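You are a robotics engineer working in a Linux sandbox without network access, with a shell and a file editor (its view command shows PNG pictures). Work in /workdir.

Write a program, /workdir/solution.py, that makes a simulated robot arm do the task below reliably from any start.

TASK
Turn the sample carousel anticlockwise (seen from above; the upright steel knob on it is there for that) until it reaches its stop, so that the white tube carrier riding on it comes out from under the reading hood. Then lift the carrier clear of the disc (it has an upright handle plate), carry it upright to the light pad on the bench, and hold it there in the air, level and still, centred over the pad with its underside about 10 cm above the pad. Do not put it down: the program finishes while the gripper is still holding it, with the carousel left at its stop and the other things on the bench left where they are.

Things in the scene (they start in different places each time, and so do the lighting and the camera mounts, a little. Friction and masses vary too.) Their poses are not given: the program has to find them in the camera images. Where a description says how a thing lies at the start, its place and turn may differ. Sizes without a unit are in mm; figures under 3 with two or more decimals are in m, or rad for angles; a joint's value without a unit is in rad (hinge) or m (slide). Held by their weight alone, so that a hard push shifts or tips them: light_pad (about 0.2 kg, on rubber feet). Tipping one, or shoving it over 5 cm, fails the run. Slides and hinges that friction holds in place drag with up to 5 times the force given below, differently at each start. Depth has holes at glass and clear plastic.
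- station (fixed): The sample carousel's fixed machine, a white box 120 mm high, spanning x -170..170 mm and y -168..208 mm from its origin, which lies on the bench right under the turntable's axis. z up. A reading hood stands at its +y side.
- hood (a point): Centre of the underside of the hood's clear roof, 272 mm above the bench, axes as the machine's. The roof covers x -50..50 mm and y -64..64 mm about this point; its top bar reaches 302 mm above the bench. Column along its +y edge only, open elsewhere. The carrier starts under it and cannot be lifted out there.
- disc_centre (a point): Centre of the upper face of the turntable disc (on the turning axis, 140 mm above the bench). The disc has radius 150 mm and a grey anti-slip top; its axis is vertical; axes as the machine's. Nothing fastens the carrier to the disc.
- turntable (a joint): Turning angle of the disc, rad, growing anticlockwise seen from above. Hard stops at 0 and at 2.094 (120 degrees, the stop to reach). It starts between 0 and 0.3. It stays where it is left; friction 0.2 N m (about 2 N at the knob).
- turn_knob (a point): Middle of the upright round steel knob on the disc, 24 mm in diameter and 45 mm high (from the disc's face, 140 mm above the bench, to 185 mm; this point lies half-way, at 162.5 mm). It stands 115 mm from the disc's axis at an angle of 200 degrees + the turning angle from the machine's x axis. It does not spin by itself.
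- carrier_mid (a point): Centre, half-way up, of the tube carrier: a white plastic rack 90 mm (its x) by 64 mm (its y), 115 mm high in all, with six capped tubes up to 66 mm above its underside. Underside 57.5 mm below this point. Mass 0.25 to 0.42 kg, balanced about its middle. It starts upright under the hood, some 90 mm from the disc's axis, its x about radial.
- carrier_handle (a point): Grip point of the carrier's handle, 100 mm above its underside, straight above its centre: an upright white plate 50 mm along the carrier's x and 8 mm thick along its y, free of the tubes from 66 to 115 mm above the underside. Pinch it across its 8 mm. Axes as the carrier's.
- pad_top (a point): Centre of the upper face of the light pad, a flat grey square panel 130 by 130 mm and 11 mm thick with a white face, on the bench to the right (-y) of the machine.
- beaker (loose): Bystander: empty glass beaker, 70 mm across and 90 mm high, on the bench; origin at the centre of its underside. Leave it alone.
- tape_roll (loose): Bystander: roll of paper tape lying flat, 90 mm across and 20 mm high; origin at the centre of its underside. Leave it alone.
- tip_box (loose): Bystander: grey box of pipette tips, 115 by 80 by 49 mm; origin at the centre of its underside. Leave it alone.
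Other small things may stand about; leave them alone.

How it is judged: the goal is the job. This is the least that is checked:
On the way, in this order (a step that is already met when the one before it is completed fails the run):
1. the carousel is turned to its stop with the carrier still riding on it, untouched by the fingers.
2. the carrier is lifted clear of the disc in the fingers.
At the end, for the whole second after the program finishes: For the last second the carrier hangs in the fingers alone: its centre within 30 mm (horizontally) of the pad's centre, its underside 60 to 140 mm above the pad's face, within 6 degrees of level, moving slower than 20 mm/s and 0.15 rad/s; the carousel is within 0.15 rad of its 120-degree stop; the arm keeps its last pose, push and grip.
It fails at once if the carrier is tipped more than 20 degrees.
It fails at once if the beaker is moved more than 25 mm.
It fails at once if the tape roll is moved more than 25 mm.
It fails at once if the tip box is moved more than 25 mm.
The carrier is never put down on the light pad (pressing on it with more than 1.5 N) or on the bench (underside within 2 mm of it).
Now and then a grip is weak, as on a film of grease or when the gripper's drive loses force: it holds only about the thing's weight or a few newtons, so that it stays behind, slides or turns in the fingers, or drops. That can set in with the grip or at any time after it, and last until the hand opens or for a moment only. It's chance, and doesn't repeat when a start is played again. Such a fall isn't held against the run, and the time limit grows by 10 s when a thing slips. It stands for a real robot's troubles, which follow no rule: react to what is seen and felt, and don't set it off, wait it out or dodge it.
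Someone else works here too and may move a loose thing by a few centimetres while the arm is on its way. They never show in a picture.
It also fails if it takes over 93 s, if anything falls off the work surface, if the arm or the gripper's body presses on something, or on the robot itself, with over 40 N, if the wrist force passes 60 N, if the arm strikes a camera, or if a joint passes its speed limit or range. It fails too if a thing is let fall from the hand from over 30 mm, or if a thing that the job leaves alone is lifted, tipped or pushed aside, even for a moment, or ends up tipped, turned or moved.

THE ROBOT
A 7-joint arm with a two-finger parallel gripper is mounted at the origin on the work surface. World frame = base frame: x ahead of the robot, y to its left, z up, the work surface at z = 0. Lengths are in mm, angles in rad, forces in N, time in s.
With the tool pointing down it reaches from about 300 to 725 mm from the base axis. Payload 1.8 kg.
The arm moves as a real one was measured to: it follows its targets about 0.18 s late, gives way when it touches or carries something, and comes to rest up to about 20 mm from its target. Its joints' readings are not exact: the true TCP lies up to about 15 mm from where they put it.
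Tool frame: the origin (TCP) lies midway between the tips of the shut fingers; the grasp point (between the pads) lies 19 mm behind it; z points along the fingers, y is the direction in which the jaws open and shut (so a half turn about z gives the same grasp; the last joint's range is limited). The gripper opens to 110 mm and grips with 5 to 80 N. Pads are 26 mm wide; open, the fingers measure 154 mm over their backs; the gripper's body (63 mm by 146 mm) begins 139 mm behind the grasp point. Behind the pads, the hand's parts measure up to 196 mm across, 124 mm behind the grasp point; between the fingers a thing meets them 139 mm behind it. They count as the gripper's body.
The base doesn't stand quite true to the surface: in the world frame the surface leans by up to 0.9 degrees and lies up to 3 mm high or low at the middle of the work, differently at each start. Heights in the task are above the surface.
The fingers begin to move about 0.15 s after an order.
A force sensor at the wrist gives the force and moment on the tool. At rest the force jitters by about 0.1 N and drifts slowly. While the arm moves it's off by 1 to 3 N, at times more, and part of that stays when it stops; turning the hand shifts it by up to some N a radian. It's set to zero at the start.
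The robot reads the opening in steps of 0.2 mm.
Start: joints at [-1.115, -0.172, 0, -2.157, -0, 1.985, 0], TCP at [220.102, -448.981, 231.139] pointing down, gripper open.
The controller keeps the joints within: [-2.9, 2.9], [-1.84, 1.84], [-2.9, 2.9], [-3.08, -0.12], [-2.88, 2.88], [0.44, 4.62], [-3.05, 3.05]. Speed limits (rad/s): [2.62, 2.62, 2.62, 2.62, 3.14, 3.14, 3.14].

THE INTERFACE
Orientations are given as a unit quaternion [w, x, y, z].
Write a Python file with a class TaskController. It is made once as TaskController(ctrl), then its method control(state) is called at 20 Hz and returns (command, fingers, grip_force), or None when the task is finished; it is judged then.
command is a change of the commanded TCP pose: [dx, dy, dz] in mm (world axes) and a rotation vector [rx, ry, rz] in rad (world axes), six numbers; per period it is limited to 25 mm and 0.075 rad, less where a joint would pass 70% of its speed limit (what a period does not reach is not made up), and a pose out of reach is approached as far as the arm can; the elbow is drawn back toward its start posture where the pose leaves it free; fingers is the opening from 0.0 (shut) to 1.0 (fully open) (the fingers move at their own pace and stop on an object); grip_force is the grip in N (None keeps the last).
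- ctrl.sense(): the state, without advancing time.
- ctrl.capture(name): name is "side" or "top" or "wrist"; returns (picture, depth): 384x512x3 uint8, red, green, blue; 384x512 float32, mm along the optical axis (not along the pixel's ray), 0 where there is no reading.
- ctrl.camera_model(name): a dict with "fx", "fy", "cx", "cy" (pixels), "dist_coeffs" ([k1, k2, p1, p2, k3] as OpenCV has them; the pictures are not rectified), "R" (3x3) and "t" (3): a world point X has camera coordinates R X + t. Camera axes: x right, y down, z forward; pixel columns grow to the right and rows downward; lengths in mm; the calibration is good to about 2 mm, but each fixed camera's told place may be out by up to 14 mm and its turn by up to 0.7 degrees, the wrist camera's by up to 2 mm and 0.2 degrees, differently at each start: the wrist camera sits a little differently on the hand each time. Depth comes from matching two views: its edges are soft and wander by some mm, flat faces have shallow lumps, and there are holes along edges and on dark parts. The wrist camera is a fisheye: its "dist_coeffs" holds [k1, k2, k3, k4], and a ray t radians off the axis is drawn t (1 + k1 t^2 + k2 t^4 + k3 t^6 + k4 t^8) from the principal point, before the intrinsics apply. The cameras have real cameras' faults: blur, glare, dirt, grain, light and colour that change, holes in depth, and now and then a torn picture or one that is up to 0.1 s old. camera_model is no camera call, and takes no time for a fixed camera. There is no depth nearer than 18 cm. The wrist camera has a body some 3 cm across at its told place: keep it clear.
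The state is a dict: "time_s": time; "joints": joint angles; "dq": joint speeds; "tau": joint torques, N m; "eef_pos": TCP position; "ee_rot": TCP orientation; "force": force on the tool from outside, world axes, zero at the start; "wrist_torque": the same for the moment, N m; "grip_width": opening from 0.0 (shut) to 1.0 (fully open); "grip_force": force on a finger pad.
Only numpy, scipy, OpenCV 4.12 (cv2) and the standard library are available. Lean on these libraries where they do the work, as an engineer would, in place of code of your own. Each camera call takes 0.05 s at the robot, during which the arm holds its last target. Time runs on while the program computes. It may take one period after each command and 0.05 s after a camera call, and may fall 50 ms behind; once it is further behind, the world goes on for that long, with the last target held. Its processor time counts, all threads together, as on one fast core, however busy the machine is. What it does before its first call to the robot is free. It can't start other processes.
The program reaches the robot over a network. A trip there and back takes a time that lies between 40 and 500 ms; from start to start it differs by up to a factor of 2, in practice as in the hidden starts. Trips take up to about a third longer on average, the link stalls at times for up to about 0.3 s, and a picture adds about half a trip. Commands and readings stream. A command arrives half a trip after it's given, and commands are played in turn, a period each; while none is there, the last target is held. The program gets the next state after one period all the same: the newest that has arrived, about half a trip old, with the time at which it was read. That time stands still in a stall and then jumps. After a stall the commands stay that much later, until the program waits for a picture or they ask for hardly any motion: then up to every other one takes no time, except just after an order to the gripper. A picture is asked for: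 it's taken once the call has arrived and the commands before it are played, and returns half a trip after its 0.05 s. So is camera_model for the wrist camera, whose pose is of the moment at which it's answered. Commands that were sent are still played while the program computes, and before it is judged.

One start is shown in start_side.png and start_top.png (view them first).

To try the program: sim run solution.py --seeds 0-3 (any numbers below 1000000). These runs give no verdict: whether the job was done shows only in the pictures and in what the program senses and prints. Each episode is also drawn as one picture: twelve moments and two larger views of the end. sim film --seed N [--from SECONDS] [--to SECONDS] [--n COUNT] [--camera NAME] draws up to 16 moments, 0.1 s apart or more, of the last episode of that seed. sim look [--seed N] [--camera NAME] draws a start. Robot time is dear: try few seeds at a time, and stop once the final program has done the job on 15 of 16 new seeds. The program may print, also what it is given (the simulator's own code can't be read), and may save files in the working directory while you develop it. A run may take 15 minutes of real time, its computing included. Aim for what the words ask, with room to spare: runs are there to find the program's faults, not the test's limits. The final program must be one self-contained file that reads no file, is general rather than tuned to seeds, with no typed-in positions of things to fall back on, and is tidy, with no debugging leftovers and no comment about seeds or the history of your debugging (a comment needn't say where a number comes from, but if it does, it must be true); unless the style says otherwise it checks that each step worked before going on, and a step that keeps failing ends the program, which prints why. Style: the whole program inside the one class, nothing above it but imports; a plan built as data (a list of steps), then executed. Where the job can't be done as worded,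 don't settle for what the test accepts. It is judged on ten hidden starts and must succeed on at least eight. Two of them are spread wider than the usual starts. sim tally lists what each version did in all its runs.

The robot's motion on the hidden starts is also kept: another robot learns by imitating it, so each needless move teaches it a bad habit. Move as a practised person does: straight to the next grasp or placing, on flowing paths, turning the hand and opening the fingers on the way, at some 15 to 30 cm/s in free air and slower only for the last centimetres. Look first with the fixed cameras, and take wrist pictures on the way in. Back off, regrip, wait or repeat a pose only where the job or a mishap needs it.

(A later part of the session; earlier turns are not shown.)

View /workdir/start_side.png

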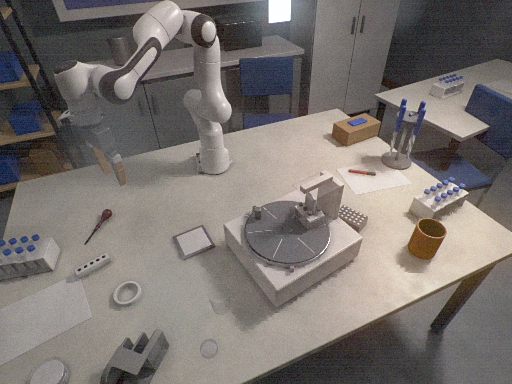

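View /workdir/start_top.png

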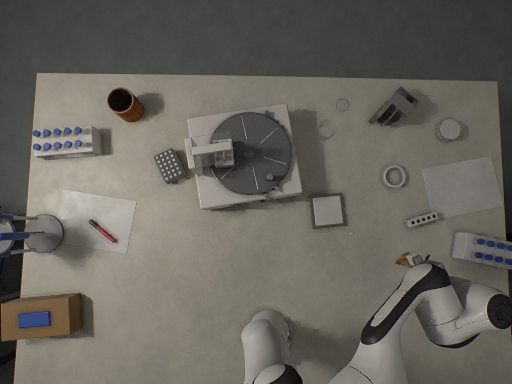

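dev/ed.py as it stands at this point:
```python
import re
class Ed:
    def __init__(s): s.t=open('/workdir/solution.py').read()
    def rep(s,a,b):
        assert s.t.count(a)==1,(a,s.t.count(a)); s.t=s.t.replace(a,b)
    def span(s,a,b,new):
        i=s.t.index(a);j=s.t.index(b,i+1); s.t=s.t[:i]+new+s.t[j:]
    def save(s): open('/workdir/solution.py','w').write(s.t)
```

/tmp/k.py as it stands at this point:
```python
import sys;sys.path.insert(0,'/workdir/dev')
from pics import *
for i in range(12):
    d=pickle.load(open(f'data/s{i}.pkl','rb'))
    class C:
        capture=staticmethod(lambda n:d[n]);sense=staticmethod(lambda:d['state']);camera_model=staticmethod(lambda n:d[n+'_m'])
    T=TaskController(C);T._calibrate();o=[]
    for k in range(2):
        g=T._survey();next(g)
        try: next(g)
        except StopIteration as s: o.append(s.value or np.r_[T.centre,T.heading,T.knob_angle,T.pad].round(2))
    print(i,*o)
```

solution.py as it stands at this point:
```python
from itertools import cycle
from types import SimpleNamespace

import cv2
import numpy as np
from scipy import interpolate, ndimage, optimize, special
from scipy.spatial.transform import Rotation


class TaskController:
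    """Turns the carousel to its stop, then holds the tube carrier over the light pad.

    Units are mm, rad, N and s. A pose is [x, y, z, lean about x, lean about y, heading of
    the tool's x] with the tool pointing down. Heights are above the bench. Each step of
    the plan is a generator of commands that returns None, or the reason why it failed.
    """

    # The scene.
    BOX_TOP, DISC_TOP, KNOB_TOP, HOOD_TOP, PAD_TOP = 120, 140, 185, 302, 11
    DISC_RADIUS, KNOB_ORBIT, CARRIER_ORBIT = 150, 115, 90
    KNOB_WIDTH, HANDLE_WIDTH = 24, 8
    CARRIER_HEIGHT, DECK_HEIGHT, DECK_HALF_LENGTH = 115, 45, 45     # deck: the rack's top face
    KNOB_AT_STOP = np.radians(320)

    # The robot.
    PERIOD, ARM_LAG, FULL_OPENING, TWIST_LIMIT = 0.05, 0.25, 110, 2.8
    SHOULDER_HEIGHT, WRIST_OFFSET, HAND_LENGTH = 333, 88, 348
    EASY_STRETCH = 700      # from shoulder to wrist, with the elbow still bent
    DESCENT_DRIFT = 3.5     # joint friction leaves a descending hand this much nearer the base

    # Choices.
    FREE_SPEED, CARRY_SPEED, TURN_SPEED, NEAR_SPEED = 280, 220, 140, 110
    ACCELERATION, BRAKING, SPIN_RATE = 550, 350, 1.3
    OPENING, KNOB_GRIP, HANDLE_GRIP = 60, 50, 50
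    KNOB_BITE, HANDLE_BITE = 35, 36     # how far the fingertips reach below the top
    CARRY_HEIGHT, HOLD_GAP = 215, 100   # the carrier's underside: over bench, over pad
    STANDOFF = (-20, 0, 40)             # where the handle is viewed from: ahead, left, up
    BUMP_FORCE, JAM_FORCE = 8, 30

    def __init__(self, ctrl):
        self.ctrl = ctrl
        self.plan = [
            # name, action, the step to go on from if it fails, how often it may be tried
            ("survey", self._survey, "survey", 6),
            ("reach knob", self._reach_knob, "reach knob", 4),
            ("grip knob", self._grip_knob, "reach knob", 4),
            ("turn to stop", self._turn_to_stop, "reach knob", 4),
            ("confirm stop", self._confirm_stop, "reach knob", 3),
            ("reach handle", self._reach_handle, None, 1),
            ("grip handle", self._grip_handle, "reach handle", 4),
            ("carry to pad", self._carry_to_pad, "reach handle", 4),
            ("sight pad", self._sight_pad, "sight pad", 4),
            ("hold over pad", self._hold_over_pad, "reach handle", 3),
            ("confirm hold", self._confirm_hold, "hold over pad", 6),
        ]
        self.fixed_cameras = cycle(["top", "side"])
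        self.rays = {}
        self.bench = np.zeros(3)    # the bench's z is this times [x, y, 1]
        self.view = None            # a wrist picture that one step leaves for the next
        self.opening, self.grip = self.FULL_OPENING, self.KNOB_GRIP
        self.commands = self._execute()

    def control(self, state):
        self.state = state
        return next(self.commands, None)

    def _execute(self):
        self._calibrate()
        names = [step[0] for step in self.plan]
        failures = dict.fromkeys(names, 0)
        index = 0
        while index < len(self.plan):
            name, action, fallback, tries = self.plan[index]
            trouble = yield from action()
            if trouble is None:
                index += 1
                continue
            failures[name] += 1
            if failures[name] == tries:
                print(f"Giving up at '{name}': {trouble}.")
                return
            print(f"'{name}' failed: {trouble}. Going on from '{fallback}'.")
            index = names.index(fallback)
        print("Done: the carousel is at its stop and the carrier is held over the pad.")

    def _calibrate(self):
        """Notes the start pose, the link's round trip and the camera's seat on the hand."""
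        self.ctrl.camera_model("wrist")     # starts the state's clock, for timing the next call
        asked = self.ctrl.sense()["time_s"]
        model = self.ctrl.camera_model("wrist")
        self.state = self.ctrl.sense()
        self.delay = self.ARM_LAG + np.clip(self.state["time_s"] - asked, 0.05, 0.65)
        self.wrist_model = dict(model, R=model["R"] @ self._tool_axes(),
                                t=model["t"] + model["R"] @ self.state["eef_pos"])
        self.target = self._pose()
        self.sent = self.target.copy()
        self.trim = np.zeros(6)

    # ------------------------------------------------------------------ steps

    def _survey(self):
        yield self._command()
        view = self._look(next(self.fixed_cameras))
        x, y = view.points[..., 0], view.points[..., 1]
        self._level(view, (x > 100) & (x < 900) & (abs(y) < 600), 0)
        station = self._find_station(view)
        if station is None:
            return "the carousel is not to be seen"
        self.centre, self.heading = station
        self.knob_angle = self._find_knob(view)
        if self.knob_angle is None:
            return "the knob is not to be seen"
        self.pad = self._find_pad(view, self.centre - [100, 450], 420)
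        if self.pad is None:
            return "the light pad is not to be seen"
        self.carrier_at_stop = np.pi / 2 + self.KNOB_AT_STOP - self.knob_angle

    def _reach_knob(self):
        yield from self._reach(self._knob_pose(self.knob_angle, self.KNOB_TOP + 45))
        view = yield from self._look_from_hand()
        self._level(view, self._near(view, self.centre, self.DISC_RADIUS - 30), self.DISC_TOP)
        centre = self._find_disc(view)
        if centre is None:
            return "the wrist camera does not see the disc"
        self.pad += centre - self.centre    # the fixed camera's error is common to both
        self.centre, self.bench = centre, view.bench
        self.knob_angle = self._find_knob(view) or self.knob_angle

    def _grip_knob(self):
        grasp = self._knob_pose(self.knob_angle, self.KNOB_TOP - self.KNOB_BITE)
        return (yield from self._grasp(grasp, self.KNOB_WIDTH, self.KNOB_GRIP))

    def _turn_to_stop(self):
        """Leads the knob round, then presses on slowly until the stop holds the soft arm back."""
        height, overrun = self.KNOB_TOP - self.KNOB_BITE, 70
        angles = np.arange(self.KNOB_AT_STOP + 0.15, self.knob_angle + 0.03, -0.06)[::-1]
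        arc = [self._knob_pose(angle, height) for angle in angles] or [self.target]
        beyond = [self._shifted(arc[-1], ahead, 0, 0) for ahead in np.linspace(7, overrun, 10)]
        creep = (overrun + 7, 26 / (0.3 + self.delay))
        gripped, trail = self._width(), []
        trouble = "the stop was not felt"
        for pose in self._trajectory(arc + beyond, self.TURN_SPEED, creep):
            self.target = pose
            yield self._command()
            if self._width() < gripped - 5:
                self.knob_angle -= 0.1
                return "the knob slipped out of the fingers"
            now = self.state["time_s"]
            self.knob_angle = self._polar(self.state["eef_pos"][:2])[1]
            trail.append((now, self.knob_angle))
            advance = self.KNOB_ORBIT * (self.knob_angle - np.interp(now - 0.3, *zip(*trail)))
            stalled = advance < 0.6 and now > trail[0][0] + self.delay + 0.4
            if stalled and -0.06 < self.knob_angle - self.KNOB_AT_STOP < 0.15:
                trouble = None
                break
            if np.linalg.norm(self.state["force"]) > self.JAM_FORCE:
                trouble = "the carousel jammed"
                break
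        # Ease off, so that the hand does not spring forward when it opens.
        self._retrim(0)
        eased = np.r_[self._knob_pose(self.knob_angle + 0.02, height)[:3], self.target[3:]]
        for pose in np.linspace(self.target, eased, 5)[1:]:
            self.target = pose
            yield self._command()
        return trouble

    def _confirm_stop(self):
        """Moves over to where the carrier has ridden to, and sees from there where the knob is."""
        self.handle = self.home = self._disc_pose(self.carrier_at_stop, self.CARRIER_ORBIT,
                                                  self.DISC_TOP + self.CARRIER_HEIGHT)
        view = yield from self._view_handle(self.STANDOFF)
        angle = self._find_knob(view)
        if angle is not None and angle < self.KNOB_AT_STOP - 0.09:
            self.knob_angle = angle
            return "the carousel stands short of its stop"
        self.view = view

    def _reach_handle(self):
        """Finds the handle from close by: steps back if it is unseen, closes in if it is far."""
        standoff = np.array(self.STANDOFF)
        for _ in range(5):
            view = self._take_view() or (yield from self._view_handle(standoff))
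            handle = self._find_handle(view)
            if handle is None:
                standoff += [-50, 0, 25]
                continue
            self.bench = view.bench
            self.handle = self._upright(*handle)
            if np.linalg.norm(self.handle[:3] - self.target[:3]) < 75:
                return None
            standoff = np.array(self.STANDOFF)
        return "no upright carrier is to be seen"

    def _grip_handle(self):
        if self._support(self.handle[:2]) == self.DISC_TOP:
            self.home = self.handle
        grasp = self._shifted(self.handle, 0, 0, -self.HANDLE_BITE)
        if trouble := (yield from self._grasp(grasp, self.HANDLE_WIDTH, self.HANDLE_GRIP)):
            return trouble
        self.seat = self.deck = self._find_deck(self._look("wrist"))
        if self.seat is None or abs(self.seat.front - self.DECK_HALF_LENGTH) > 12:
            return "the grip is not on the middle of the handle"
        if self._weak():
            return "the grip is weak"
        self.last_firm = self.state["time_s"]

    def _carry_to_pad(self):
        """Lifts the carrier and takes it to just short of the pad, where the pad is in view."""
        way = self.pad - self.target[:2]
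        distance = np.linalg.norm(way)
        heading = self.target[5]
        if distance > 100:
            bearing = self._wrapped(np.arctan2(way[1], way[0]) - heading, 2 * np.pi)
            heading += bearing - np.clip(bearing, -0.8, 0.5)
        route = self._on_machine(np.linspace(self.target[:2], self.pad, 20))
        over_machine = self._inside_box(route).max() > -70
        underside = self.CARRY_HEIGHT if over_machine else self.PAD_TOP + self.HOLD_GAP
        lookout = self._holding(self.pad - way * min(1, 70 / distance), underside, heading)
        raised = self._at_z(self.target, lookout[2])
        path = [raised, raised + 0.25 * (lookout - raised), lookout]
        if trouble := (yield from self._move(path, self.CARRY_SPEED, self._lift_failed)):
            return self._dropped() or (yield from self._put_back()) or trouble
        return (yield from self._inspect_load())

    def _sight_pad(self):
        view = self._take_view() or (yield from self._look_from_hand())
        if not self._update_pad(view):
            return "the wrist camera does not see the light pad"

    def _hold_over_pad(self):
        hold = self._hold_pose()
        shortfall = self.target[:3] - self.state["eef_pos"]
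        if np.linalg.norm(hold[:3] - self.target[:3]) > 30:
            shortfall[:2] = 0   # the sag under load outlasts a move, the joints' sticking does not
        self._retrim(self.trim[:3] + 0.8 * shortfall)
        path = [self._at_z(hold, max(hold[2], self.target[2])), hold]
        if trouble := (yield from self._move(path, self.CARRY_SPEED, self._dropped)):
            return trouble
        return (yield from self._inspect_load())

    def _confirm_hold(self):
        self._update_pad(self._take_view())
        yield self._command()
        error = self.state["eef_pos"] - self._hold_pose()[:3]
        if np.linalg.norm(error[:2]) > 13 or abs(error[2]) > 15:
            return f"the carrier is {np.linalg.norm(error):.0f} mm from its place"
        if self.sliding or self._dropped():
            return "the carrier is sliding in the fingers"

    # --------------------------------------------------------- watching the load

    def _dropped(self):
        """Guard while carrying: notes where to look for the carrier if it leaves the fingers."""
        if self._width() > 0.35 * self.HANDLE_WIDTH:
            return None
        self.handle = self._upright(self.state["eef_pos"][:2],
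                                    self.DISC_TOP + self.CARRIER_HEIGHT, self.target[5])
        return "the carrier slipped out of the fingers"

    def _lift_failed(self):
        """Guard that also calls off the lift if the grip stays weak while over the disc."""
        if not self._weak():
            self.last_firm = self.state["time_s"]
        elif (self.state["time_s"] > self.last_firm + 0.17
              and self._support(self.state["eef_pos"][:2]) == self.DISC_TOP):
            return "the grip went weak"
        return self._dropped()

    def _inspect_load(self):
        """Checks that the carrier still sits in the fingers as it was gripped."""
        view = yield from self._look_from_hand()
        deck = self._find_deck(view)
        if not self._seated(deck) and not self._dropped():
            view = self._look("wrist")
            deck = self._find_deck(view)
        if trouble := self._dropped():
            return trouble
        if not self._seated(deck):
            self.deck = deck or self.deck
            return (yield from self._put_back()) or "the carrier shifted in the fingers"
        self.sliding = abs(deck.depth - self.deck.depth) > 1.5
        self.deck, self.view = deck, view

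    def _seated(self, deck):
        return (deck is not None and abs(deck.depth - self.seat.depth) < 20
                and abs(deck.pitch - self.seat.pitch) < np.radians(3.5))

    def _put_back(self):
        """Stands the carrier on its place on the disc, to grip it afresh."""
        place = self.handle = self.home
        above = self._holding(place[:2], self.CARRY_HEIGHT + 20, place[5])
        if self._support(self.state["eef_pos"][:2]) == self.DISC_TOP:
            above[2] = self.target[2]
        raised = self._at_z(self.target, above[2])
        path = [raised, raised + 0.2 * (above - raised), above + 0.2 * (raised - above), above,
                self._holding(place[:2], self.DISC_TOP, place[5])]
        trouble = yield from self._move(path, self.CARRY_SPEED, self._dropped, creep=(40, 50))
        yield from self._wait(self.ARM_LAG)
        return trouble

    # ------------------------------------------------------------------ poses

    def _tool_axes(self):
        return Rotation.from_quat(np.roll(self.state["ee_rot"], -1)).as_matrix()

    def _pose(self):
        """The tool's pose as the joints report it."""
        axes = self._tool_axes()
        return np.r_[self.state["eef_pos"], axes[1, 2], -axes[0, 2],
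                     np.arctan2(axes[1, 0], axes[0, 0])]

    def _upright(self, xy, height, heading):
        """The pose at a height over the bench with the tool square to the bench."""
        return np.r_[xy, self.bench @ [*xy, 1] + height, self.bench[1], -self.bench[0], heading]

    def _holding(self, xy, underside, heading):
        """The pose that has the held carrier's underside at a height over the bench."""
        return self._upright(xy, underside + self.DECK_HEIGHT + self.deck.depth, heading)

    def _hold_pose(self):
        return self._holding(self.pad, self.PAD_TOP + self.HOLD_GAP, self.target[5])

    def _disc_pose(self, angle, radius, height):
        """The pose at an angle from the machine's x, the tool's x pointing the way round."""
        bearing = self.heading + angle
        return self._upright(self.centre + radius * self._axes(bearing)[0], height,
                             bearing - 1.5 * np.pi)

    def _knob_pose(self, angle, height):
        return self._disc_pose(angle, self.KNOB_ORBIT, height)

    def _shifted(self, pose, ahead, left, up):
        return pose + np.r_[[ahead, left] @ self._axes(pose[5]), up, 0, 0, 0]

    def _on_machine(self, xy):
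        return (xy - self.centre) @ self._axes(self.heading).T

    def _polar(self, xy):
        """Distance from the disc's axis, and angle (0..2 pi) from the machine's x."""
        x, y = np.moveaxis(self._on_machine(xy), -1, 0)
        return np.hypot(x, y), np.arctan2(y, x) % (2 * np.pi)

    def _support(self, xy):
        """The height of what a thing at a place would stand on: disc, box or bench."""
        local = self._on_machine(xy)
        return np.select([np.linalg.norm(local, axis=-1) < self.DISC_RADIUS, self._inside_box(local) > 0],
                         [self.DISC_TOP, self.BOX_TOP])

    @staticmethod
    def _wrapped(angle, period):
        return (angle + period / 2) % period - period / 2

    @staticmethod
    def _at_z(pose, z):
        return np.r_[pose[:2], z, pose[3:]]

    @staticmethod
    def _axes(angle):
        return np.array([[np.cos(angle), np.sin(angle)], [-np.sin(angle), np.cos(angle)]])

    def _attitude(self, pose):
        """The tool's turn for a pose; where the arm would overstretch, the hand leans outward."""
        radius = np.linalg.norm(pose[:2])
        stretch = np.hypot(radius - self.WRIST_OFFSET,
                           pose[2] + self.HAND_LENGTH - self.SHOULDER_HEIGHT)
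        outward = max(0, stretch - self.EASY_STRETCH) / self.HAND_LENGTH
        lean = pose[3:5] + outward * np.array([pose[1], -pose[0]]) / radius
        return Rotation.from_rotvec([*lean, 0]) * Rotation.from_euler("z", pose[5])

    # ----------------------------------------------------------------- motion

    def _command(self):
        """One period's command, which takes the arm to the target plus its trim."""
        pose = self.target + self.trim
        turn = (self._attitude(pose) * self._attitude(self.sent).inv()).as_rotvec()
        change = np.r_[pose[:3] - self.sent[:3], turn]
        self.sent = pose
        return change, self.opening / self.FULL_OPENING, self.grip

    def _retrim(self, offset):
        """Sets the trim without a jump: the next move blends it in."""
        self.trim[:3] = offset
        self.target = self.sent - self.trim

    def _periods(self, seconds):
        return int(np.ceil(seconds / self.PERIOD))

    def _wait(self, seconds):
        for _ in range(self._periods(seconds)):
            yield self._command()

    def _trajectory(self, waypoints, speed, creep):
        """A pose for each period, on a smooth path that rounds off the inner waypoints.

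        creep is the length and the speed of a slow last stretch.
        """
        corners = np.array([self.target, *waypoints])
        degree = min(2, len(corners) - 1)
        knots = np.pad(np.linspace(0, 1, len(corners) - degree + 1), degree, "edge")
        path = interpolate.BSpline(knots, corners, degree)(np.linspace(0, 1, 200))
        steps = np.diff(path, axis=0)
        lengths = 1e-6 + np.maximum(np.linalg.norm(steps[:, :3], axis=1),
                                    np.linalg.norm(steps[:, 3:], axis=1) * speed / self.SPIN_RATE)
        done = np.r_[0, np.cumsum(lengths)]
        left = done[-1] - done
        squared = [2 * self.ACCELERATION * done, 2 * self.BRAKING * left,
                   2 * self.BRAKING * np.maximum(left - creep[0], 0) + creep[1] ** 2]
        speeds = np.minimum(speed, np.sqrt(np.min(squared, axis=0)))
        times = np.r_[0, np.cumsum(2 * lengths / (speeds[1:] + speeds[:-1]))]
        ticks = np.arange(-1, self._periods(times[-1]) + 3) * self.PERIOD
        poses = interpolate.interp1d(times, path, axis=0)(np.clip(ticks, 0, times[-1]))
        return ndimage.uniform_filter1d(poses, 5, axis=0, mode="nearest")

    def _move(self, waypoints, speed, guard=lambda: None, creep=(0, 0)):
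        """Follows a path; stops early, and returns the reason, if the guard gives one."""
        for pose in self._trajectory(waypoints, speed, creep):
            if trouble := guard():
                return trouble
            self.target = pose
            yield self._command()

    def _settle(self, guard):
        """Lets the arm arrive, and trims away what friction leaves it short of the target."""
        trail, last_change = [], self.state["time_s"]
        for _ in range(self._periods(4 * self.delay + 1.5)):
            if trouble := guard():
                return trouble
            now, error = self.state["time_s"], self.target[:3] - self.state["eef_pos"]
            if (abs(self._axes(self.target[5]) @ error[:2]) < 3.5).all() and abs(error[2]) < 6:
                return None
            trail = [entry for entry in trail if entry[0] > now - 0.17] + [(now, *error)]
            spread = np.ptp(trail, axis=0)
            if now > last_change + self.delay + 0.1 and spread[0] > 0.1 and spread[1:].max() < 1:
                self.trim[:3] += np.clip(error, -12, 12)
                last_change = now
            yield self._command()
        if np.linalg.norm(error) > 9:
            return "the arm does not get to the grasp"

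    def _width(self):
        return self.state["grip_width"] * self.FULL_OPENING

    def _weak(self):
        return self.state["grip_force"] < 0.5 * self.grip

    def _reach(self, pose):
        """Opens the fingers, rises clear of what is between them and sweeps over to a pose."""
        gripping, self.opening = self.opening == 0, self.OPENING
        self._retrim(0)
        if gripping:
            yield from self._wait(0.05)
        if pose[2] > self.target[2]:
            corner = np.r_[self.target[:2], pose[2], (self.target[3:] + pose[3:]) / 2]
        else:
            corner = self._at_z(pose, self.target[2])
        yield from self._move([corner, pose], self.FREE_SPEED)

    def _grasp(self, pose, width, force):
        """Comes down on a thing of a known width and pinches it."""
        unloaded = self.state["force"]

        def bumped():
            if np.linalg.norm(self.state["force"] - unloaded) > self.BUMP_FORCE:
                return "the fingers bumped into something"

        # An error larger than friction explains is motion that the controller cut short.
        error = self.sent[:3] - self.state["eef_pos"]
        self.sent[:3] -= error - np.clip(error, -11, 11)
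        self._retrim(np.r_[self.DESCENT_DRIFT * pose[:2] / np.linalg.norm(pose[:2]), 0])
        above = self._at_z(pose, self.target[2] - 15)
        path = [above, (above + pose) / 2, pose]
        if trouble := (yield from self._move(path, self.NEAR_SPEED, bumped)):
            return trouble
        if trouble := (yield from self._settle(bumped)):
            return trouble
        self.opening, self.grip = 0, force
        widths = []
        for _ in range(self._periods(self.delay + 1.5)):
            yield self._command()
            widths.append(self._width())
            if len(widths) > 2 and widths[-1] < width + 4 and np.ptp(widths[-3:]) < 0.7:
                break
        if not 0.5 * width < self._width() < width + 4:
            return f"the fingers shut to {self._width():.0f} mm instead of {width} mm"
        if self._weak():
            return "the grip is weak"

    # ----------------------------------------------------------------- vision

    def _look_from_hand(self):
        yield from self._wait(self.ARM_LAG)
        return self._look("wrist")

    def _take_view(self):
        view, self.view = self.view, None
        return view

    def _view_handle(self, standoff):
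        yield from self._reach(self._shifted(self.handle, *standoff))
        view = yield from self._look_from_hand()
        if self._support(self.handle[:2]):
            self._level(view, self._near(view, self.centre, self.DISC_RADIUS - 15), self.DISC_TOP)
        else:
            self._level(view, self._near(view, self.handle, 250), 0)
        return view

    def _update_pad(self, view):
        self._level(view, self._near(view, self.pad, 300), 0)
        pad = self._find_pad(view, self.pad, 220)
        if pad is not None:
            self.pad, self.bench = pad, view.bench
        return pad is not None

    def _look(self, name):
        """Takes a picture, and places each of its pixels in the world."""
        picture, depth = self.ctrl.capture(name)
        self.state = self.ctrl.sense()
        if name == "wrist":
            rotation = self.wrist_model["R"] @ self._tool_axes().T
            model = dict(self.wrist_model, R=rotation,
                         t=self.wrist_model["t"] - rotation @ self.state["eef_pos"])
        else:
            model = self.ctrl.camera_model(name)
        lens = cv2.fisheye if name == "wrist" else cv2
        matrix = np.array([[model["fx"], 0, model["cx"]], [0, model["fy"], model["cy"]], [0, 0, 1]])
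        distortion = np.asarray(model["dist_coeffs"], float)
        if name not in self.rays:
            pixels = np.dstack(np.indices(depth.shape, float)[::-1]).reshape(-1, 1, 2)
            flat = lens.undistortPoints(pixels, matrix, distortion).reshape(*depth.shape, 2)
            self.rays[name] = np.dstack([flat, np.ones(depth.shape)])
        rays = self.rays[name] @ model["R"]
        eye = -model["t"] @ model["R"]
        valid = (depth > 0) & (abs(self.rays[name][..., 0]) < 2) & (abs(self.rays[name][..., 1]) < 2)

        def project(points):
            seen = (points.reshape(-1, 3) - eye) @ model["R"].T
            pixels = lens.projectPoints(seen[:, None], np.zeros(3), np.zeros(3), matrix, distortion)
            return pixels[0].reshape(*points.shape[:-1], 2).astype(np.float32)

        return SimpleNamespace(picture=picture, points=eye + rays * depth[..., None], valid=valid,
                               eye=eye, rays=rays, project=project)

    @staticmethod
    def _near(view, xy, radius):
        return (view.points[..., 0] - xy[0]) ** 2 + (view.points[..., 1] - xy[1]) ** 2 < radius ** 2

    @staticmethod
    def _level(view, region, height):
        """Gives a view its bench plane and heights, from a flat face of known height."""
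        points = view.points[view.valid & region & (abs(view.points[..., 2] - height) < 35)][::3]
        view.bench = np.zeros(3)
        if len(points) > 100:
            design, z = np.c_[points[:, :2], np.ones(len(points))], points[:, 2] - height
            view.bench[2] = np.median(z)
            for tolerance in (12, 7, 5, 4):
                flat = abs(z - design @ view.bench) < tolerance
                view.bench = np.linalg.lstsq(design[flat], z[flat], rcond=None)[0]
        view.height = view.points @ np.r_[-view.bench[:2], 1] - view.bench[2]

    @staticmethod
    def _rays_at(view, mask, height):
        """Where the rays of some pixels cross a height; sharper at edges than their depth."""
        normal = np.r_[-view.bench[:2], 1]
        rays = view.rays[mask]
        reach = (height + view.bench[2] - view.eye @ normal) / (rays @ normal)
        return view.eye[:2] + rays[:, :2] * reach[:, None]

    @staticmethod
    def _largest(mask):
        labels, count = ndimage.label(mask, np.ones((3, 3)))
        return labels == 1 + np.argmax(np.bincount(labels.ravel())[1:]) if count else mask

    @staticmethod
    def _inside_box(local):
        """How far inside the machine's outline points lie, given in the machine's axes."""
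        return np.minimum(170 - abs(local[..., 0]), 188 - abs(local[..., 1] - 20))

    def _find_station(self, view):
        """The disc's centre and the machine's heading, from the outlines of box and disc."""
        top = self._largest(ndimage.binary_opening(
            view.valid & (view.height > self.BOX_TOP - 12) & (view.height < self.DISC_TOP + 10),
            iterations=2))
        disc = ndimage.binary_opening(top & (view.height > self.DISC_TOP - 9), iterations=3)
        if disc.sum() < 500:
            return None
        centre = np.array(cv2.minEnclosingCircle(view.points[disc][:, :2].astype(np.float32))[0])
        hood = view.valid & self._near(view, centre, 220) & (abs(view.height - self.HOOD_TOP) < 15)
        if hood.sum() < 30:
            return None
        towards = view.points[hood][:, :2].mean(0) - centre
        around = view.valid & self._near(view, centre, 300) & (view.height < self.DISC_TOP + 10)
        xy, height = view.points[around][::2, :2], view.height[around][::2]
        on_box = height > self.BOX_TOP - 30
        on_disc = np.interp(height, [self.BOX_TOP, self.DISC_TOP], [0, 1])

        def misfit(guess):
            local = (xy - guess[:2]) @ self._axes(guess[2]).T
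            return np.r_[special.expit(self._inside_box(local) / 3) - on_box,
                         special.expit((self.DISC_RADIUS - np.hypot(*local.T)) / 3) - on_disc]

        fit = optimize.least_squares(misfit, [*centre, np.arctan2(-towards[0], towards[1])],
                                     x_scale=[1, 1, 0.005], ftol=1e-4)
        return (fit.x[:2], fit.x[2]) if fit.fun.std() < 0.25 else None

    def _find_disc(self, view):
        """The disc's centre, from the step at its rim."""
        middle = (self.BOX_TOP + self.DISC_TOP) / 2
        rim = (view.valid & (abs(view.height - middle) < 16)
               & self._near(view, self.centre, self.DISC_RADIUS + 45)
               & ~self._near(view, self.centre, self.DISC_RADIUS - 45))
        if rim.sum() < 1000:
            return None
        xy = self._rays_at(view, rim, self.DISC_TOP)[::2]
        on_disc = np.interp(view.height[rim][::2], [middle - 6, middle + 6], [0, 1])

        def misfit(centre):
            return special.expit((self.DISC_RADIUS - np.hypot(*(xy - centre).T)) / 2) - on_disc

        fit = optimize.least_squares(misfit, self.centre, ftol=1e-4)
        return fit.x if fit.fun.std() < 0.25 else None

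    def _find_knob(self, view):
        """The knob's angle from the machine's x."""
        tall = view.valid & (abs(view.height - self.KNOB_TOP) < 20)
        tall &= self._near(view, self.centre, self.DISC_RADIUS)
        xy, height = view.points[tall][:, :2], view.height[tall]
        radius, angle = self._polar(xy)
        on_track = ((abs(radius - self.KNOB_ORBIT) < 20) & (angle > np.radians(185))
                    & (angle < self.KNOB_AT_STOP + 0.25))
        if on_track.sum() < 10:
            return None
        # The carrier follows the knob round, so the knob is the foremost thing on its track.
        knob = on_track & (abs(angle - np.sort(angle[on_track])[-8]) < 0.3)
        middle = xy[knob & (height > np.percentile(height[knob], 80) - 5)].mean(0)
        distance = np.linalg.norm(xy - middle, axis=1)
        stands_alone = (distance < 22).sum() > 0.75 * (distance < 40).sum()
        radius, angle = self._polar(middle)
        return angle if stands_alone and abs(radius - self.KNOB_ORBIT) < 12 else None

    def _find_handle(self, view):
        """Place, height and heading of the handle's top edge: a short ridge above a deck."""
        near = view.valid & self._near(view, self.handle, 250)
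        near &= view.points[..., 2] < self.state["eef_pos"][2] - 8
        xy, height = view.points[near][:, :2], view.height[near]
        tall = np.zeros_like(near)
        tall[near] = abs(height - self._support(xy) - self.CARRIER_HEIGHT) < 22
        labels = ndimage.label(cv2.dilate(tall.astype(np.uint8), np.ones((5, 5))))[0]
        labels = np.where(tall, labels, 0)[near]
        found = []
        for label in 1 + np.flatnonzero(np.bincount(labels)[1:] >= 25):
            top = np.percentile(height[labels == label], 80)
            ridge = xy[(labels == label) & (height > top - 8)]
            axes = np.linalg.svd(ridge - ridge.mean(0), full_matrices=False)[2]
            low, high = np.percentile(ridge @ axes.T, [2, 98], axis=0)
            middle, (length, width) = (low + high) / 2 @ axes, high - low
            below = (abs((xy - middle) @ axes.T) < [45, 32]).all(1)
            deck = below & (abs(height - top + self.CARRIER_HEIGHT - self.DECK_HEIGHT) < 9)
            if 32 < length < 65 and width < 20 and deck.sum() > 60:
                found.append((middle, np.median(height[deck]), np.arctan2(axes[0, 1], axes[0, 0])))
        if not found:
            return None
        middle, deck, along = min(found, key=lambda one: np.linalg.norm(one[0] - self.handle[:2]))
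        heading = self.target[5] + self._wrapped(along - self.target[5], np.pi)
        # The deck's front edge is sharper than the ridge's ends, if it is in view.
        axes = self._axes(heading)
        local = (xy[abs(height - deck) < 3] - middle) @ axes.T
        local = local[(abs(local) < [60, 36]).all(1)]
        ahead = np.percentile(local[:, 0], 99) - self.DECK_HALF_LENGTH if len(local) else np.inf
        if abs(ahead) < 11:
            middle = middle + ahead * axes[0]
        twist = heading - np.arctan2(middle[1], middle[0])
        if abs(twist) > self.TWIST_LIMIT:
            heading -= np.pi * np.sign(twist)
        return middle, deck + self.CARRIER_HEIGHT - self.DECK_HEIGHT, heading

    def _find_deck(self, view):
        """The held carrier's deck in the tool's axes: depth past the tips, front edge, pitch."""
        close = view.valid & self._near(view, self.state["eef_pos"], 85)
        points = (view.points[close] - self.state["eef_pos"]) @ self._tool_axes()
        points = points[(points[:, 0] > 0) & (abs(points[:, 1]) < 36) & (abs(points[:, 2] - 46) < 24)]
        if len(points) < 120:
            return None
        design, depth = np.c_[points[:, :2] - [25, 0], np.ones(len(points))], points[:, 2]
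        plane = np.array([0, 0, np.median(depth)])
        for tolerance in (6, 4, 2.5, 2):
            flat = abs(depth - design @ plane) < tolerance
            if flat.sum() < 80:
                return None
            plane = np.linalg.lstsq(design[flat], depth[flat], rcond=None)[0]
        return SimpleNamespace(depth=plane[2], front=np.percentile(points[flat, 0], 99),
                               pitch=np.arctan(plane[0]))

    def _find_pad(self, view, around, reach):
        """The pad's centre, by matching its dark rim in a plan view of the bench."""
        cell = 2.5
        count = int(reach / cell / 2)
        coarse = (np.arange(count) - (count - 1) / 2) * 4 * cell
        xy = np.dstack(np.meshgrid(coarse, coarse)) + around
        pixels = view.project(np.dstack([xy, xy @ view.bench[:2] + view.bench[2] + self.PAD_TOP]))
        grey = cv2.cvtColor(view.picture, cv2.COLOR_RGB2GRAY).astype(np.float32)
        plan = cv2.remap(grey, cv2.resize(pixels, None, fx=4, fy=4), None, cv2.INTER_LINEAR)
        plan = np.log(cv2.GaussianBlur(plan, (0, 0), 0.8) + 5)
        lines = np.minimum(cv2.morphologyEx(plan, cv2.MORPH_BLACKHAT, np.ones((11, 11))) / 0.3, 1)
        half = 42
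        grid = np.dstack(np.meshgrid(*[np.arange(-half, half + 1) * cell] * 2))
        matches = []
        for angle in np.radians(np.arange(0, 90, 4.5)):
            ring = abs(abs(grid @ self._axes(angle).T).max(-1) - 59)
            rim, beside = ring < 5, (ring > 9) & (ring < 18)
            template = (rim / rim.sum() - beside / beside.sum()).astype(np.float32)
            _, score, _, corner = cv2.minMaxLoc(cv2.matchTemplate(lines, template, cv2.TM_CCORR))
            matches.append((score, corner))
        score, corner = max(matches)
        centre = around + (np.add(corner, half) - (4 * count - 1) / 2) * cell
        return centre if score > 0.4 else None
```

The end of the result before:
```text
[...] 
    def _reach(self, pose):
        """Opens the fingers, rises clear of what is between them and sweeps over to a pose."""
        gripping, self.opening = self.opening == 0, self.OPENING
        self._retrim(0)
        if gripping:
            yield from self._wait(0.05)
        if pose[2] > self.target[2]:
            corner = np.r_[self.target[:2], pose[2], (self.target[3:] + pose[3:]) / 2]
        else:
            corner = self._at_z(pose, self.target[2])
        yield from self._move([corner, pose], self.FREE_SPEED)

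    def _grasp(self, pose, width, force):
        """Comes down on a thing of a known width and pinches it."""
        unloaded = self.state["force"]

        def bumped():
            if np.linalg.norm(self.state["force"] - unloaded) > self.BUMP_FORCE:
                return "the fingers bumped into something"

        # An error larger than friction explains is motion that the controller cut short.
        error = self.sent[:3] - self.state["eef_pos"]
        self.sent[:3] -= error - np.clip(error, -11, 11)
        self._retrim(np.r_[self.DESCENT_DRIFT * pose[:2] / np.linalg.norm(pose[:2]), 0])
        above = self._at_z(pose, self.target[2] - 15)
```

```bash
cd /workdir; cat > /tmp/e7.py <<'E'
import sys;sys.path.insert(0,'/workdir/dev')
from ed import Ed
e=Ed()
e.span("    def _confirm_hold","        if self.sliding",'''    def _confirm_hold(self):
        """Checks the place on arrival and once more at rest, as the pad may just be moving."""
        for _ in range(2):
            self._update_pad(self._take_view() or (yield from self._look_from_hand()))
            error = self.state["eef_pos"] - self._hold_pose()[:3]
            if np.linalg.norm(error[:2]) > 13 or abs(error[2]) > 15:
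                return f"the carrier is {np.linalg.norm(error):.0f} mm from its place"
''')
e.rep("stalled and -0.06 <","stalled and -0.04 <")
e.rep("self.KNOB_AT_STOP - 0.09","self.KNOB_AT_STOP - 0.07")
e.rep('''        if pose[2] > self.target[2]:
''','''        if pose[2] > self.target[2] + 10:
''')
e.rep('''        return np.select([np.linalg.norm(local, axis=-1) < self.DISC_RADIUS, self._inside_box(local) > 0],
                         [self.DISC_TOP, self.BOX_TOP])''','''        on_disc = np.linalg.norm(local, axis=-1) < self.DISC_RADIUS
        return np.select([on_disc, self._inside_box(local) > 0], [self.DISC_TOP, self.BOX_TOP])''')
e.rep("valid = (depth > 0) & (abs(self.rays[name][..., 0]) < 2) & (abs(self.rays[name][..., 1]) < 2)","slant = np.maximum(abs(self.rays[name][..., 0]), abs(self.rays[name][..., 1]))\n        valid = (depth > 0) & (slant < 2)")
e.rep("        points = points[(points[:, 0] > 0) & (abs(points[:, 1]) < 36) & (abs(points[:, 2] - 46) < 24)]\n","        ahead, across, below = points.T\n        points = points[(ahead > 0) & (abs(across) < 36) & (below > 22) & (below < 70)]\n")
e.save()
E
python3 /tmp/e7.py; sim run solution.py --seeds 100-103 | grep -vE "drawn|printed"
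```

```text
seed 100: ran (20.93 s, 0.1 s of it while the program computed)
  peaks (forces smoothed over 0.04 s; joint_speed as a share of its limit): {'wrist_N': 11.75, 'joint_speed': 0.48}
    'confirm hold' failed: the carrier is sliding in the fingers. Going on from 'hold over pad'.
    Done: the carousel is at its stop and the carrier is held over the pad.
seed 101: ran (21.07 s, 0.1 s of it while the program computed)
  peaks (forces smoothed over 0.04 s; joint_speed as a share of its limit): {'wrist_N': 13.83, 'joint_speed': 0.41}
    Done: the carousel is at its stop and the carrier is held over the pad.
seed 102: ran (21.53 s, 0.1 s of it while the program computed)
  peaks (forces smoothed over 0.04 s; joint_speed as a share of its limit): {'wrist_N': 12.79, 'joint_speed': 0.43}; upsets: ['light_pad was moved 26 mm at 17.7 s']
    'confirm hold' failed: the carrier is 27 mm from its place. Going on from 'hold over pad'.
    Done: the carousel is at its stop and the carrier is held over the pad.
seed 103: ran (21.75 s, 0.09 s of it while the program computed)
  peaks (forces smoothed over 0.04 s; joint_speed as a share of its limit): {'wrist_N': 16.0, 'joint_speed': 0.41}; upsets: ['light_pad was moved 18 mm at 17.9 s']
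    'confirm hold' failed: the carrier is 16 mm from its place. Going on from 'hold over pad'.
    Done: the carousel is at its stop and the carrier is held over the pad.
4 run
```

```bash
cd /workdir; sim run solution.py --seeds 104-109 | grep -vE "drawn|printed"; sim run solution.py --seeds 110-115 | grep -vE "drawn|printed"; sim tally | tail -3
python3 - <<'E'
import cv2,glob,os,numpy as np
t=[]
for s in range(100,116):
    im=cv2.imread(max(glob.glob(f'pics/film_*_{s}.png'),key=os.path.getmtime))[675:]
    a=np.hstack([cv2.resize(im[165:275,235:345],(300,300),interpolation=cv2.INTER_CUBIC),im[70:370,760:1100]]);cv2.putText(a,str(s),(5,20),0,.7,(0,255,255),2);t.append(a)
t+=[t[0]*0]*2
cv2.imwrite('pics/ends.png',np.vstack([np.hstack(t[i:i+3]) for i in range(0,18,3)]))
E
```

View /workdir/pics/ends.png

```text
seed 104: ran (21.42 s, 0.1 s of it while the program computed)
  peaks (forces smoothed over 0.04 s; joint_speed as a share of its limit): {'wrist_N': 12.17, 'joint_speed': 0.46}
    Done: the carousel is at its stop and the carrier is held over the pad.
seed 105: ran (21.92 s, 0.11 s of it while the program computed)
  peaks (forces smoothed over 0.04 s; joint_speed as a share of its limit): {'wrist_N': 9.64, 'joint_speed': 0.44}; upsets: ['light_pad was moved 29 mm at 18.4 s']
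    'confirm hold' failed: the carrier is 32 mm from its place. Going on from 'hold over pad'.
    Done: the carousel is at its stop and the carrier is held over the pad.
seed 106: ran (21.72 s, 0.11 s of it while the program computed)
  peaks (forces smoothed over 0.04 s; joint_speed as a share of its limit): {'wrist_N': 12.83, 'joint_speed': 0.46}
    Done: the carousel is at its stop and the carrier is held over the pad.
seed 107: ran (19.18 s, 0.11 s of it while the program computed)
  peaks (forces smoothed over 0.04 s; joint_speed as a share of its limit): {'wrist_N': 10.06, 'joint_speed': 0.44}
    Done: the carousel is at its stop and the carrier is held over the pad.
seed 108: ran (20.63 s, 0.09 s of it while the program computed)
  peaks (forces smoothed over 0.04 s; joint_speed as a share of its limit): {'wrist_N': 13.18, 'joint_speed': 0.46}; upsets: ['light_pad was moved 27 mm at 1.5 s']
    Done: the carousel is at its stop and the carrier is held over the pad.
seed 109: ran (20.7 s, 0.07 s of it while the program computed)
  peaks (forces smoothed over 0.04 s; joint_speed as a share of its limit): {'wrist_N': 13.05, 'joint_speed': 0.47}
    Done: the carousel is at its stop and the carrier is held over the pad.
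6 run
seed 110: ran (20.1 s, 0.09 s of it while the program computed)
  peaks (forces smoothed over 0.04 s; joint_speed as a share of its limit): {'wrist_N': 14.1, 'joint_speed': 0.42}
    Done: the carousel is at its stop and the carrier is held over the pad.
seed 111: ran (20.93 s, 0.1 s of it while the program computed)
  peaks (forces smoothed over 0.04 s; joint_speed as a share of its limit): {'wrist_N': 12.47, 'joint_speed': 0.45}
    Done: the carousel is at its stop and the carrier is held over the pad.
seed 112: ran (20.89 s, 0.1 s of it while the program computed)
  peaks (forces smoothed over 0.04 s; joint_speed as a share of its limit): {'wrist_N': 12.09, 'joint_speed': 0.46}
    Done: the carousel is at its stop and the carrier is held over the pad.
seed 113: ran (21.27 s, 0.1 s of it while the program computed)
  peaks (forces smoothed over 0.04 s; joint_speed as a share of its limit): {'wrist_N': 11.13, 'joint_speed': 0.45}
    Done: the carousel is at its stop and the carrier is held over the pad.
seed 114: ran (24.1 s, 0.07 s of it while the program computed)
  peaks (forces smoothed over 0.04 s; joint_speed as a share of its limit): {'wrist_N': 11.46, 'joint_speed': 0.45}
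    'grip handle' failed: the grip is weak. Going on from 'reach handle'.
    Done: the carousel is at its stop and the carrier is held over the pad.
seed 115: ran (19.73 s, 0.07 s of it while the program computed)
  peaks (forces smoothed over 0.04 s; joint_speed as a share of its limit): {'wrist_N': 11.19, 'joint_speed': 0.42}
    Done: the carousel is at its stop and the carrier is held over the pad.
6 run
version 12, dev/logged.py: 1 runs, on seeds 5; peak wrist force 10 N, highest fall 70 mm, largest shift of a thing to be left alone 0 mm
version 13, dev/logged.py: 1 runs, on seeds 3; peak wrist force 13 N, highest fall 0 mm, largest shift of a thing to be left alone 0 mm
version 14, solution.py as it stands: 16 runs, on seeds 100-115; peak wrist force 16 N, highest fall 0 mm, largest shift of a thing to be left alone 0 mm
```

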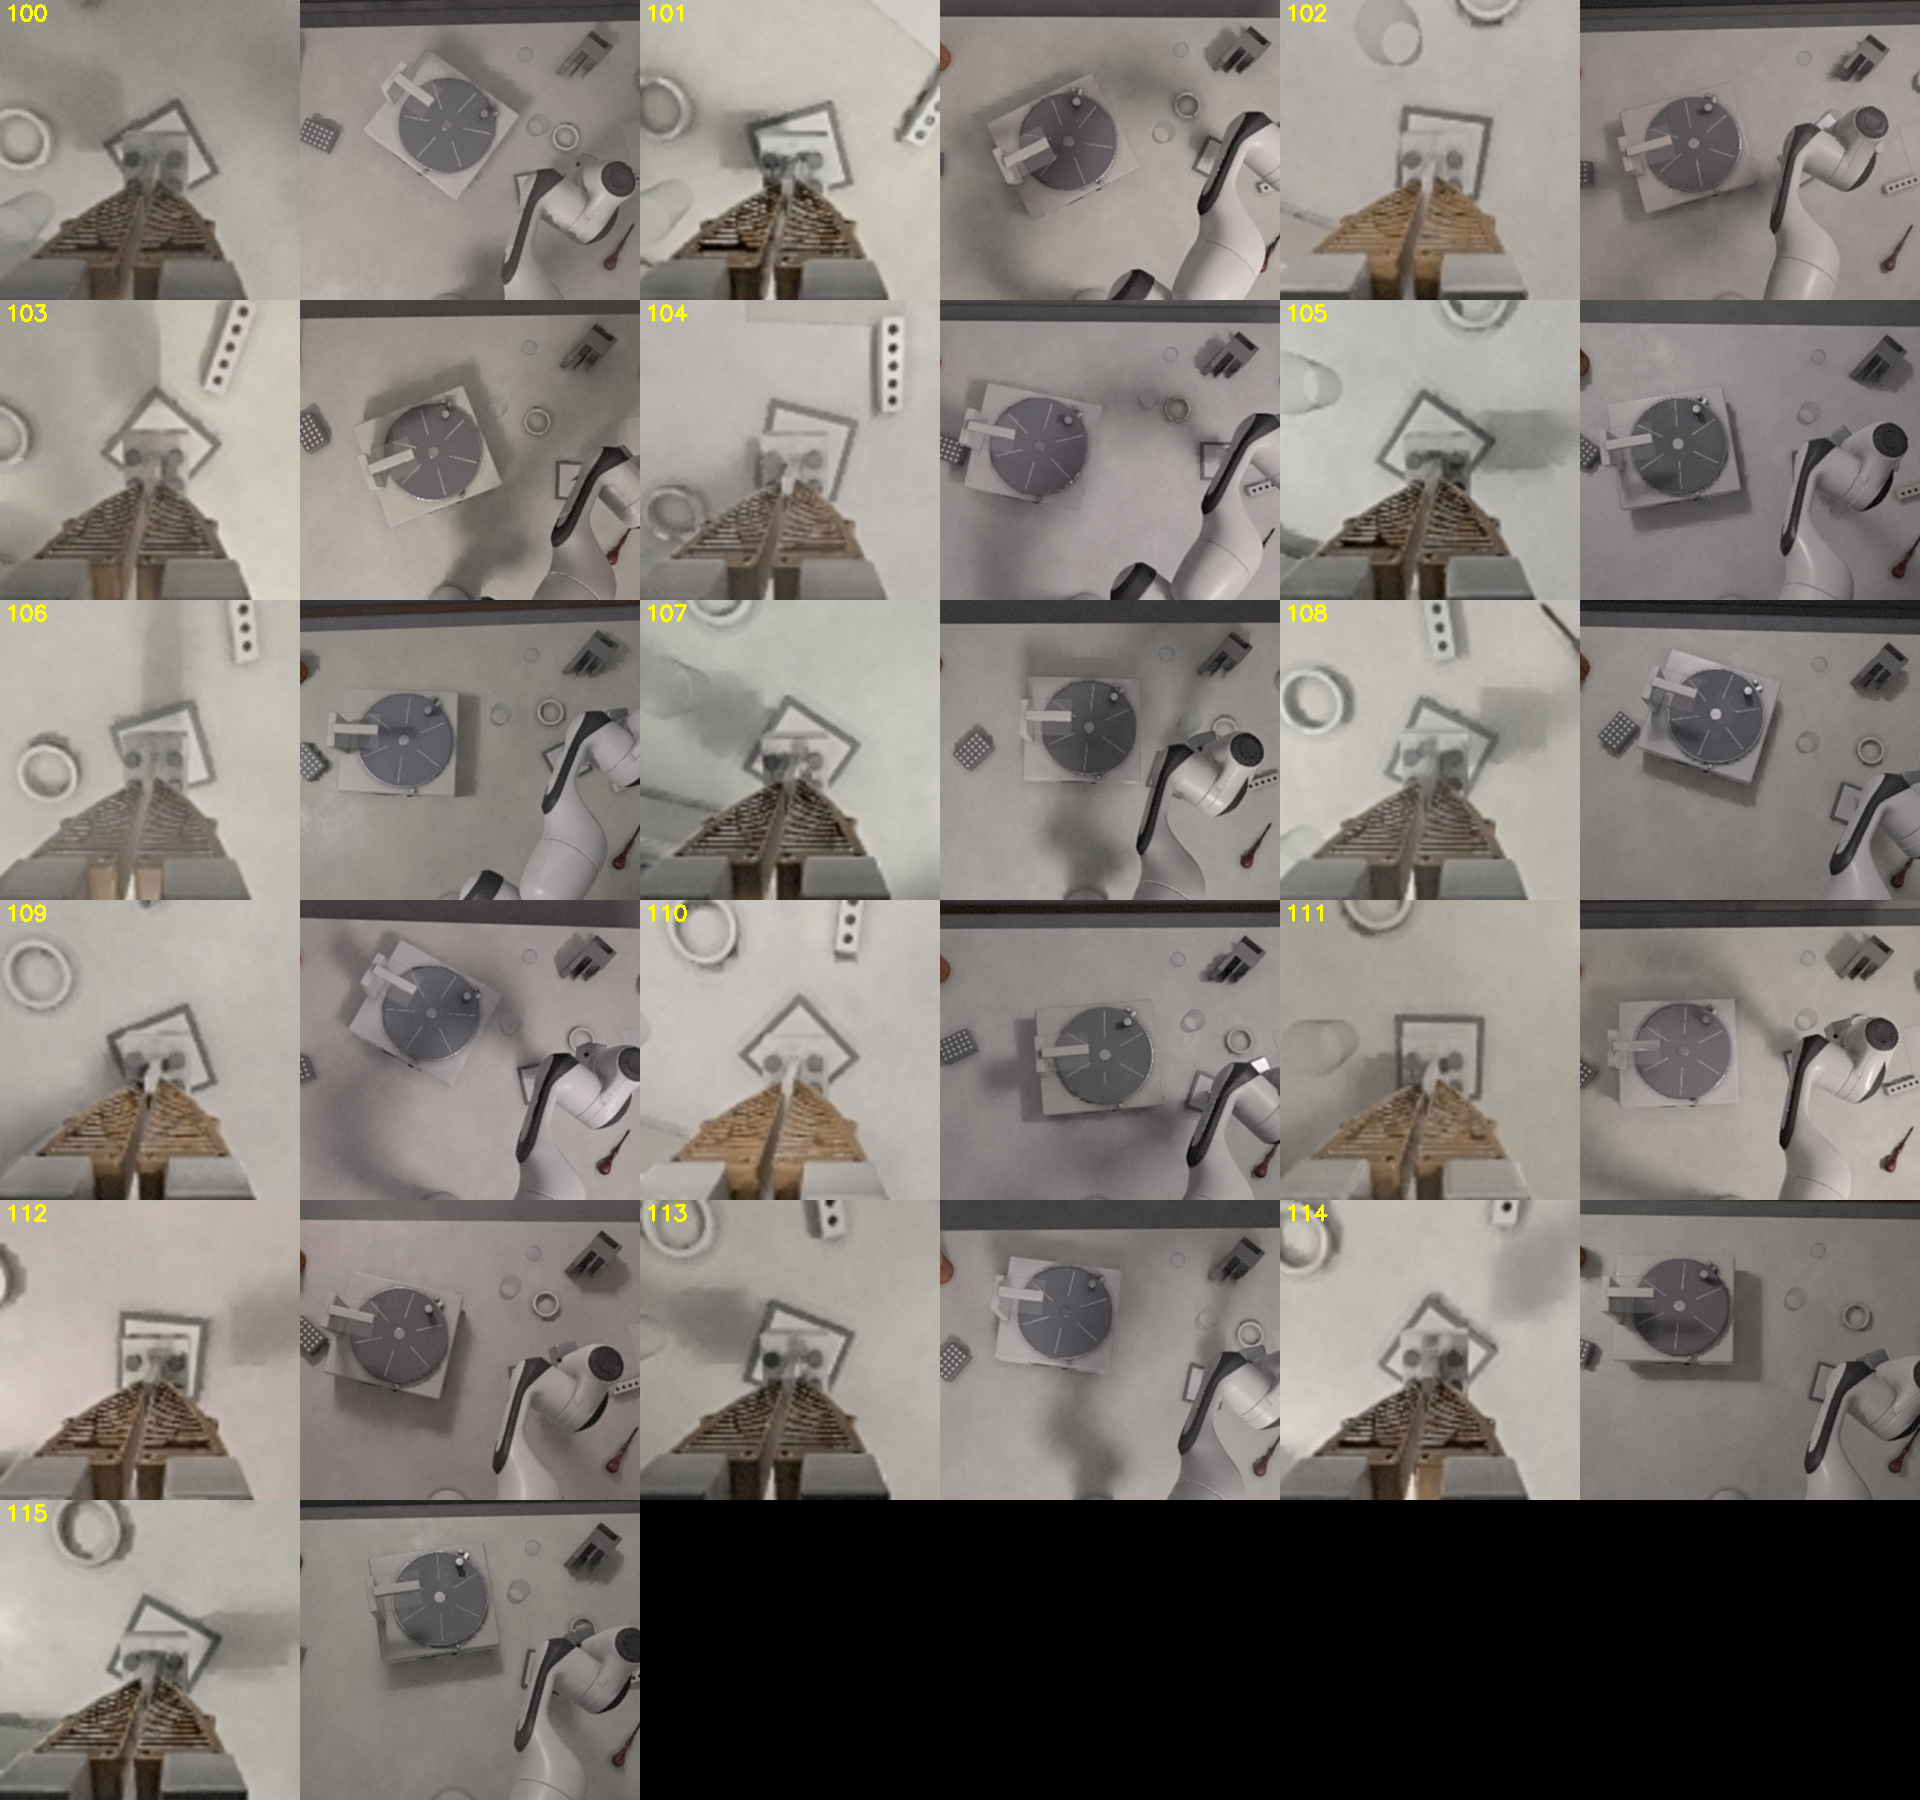

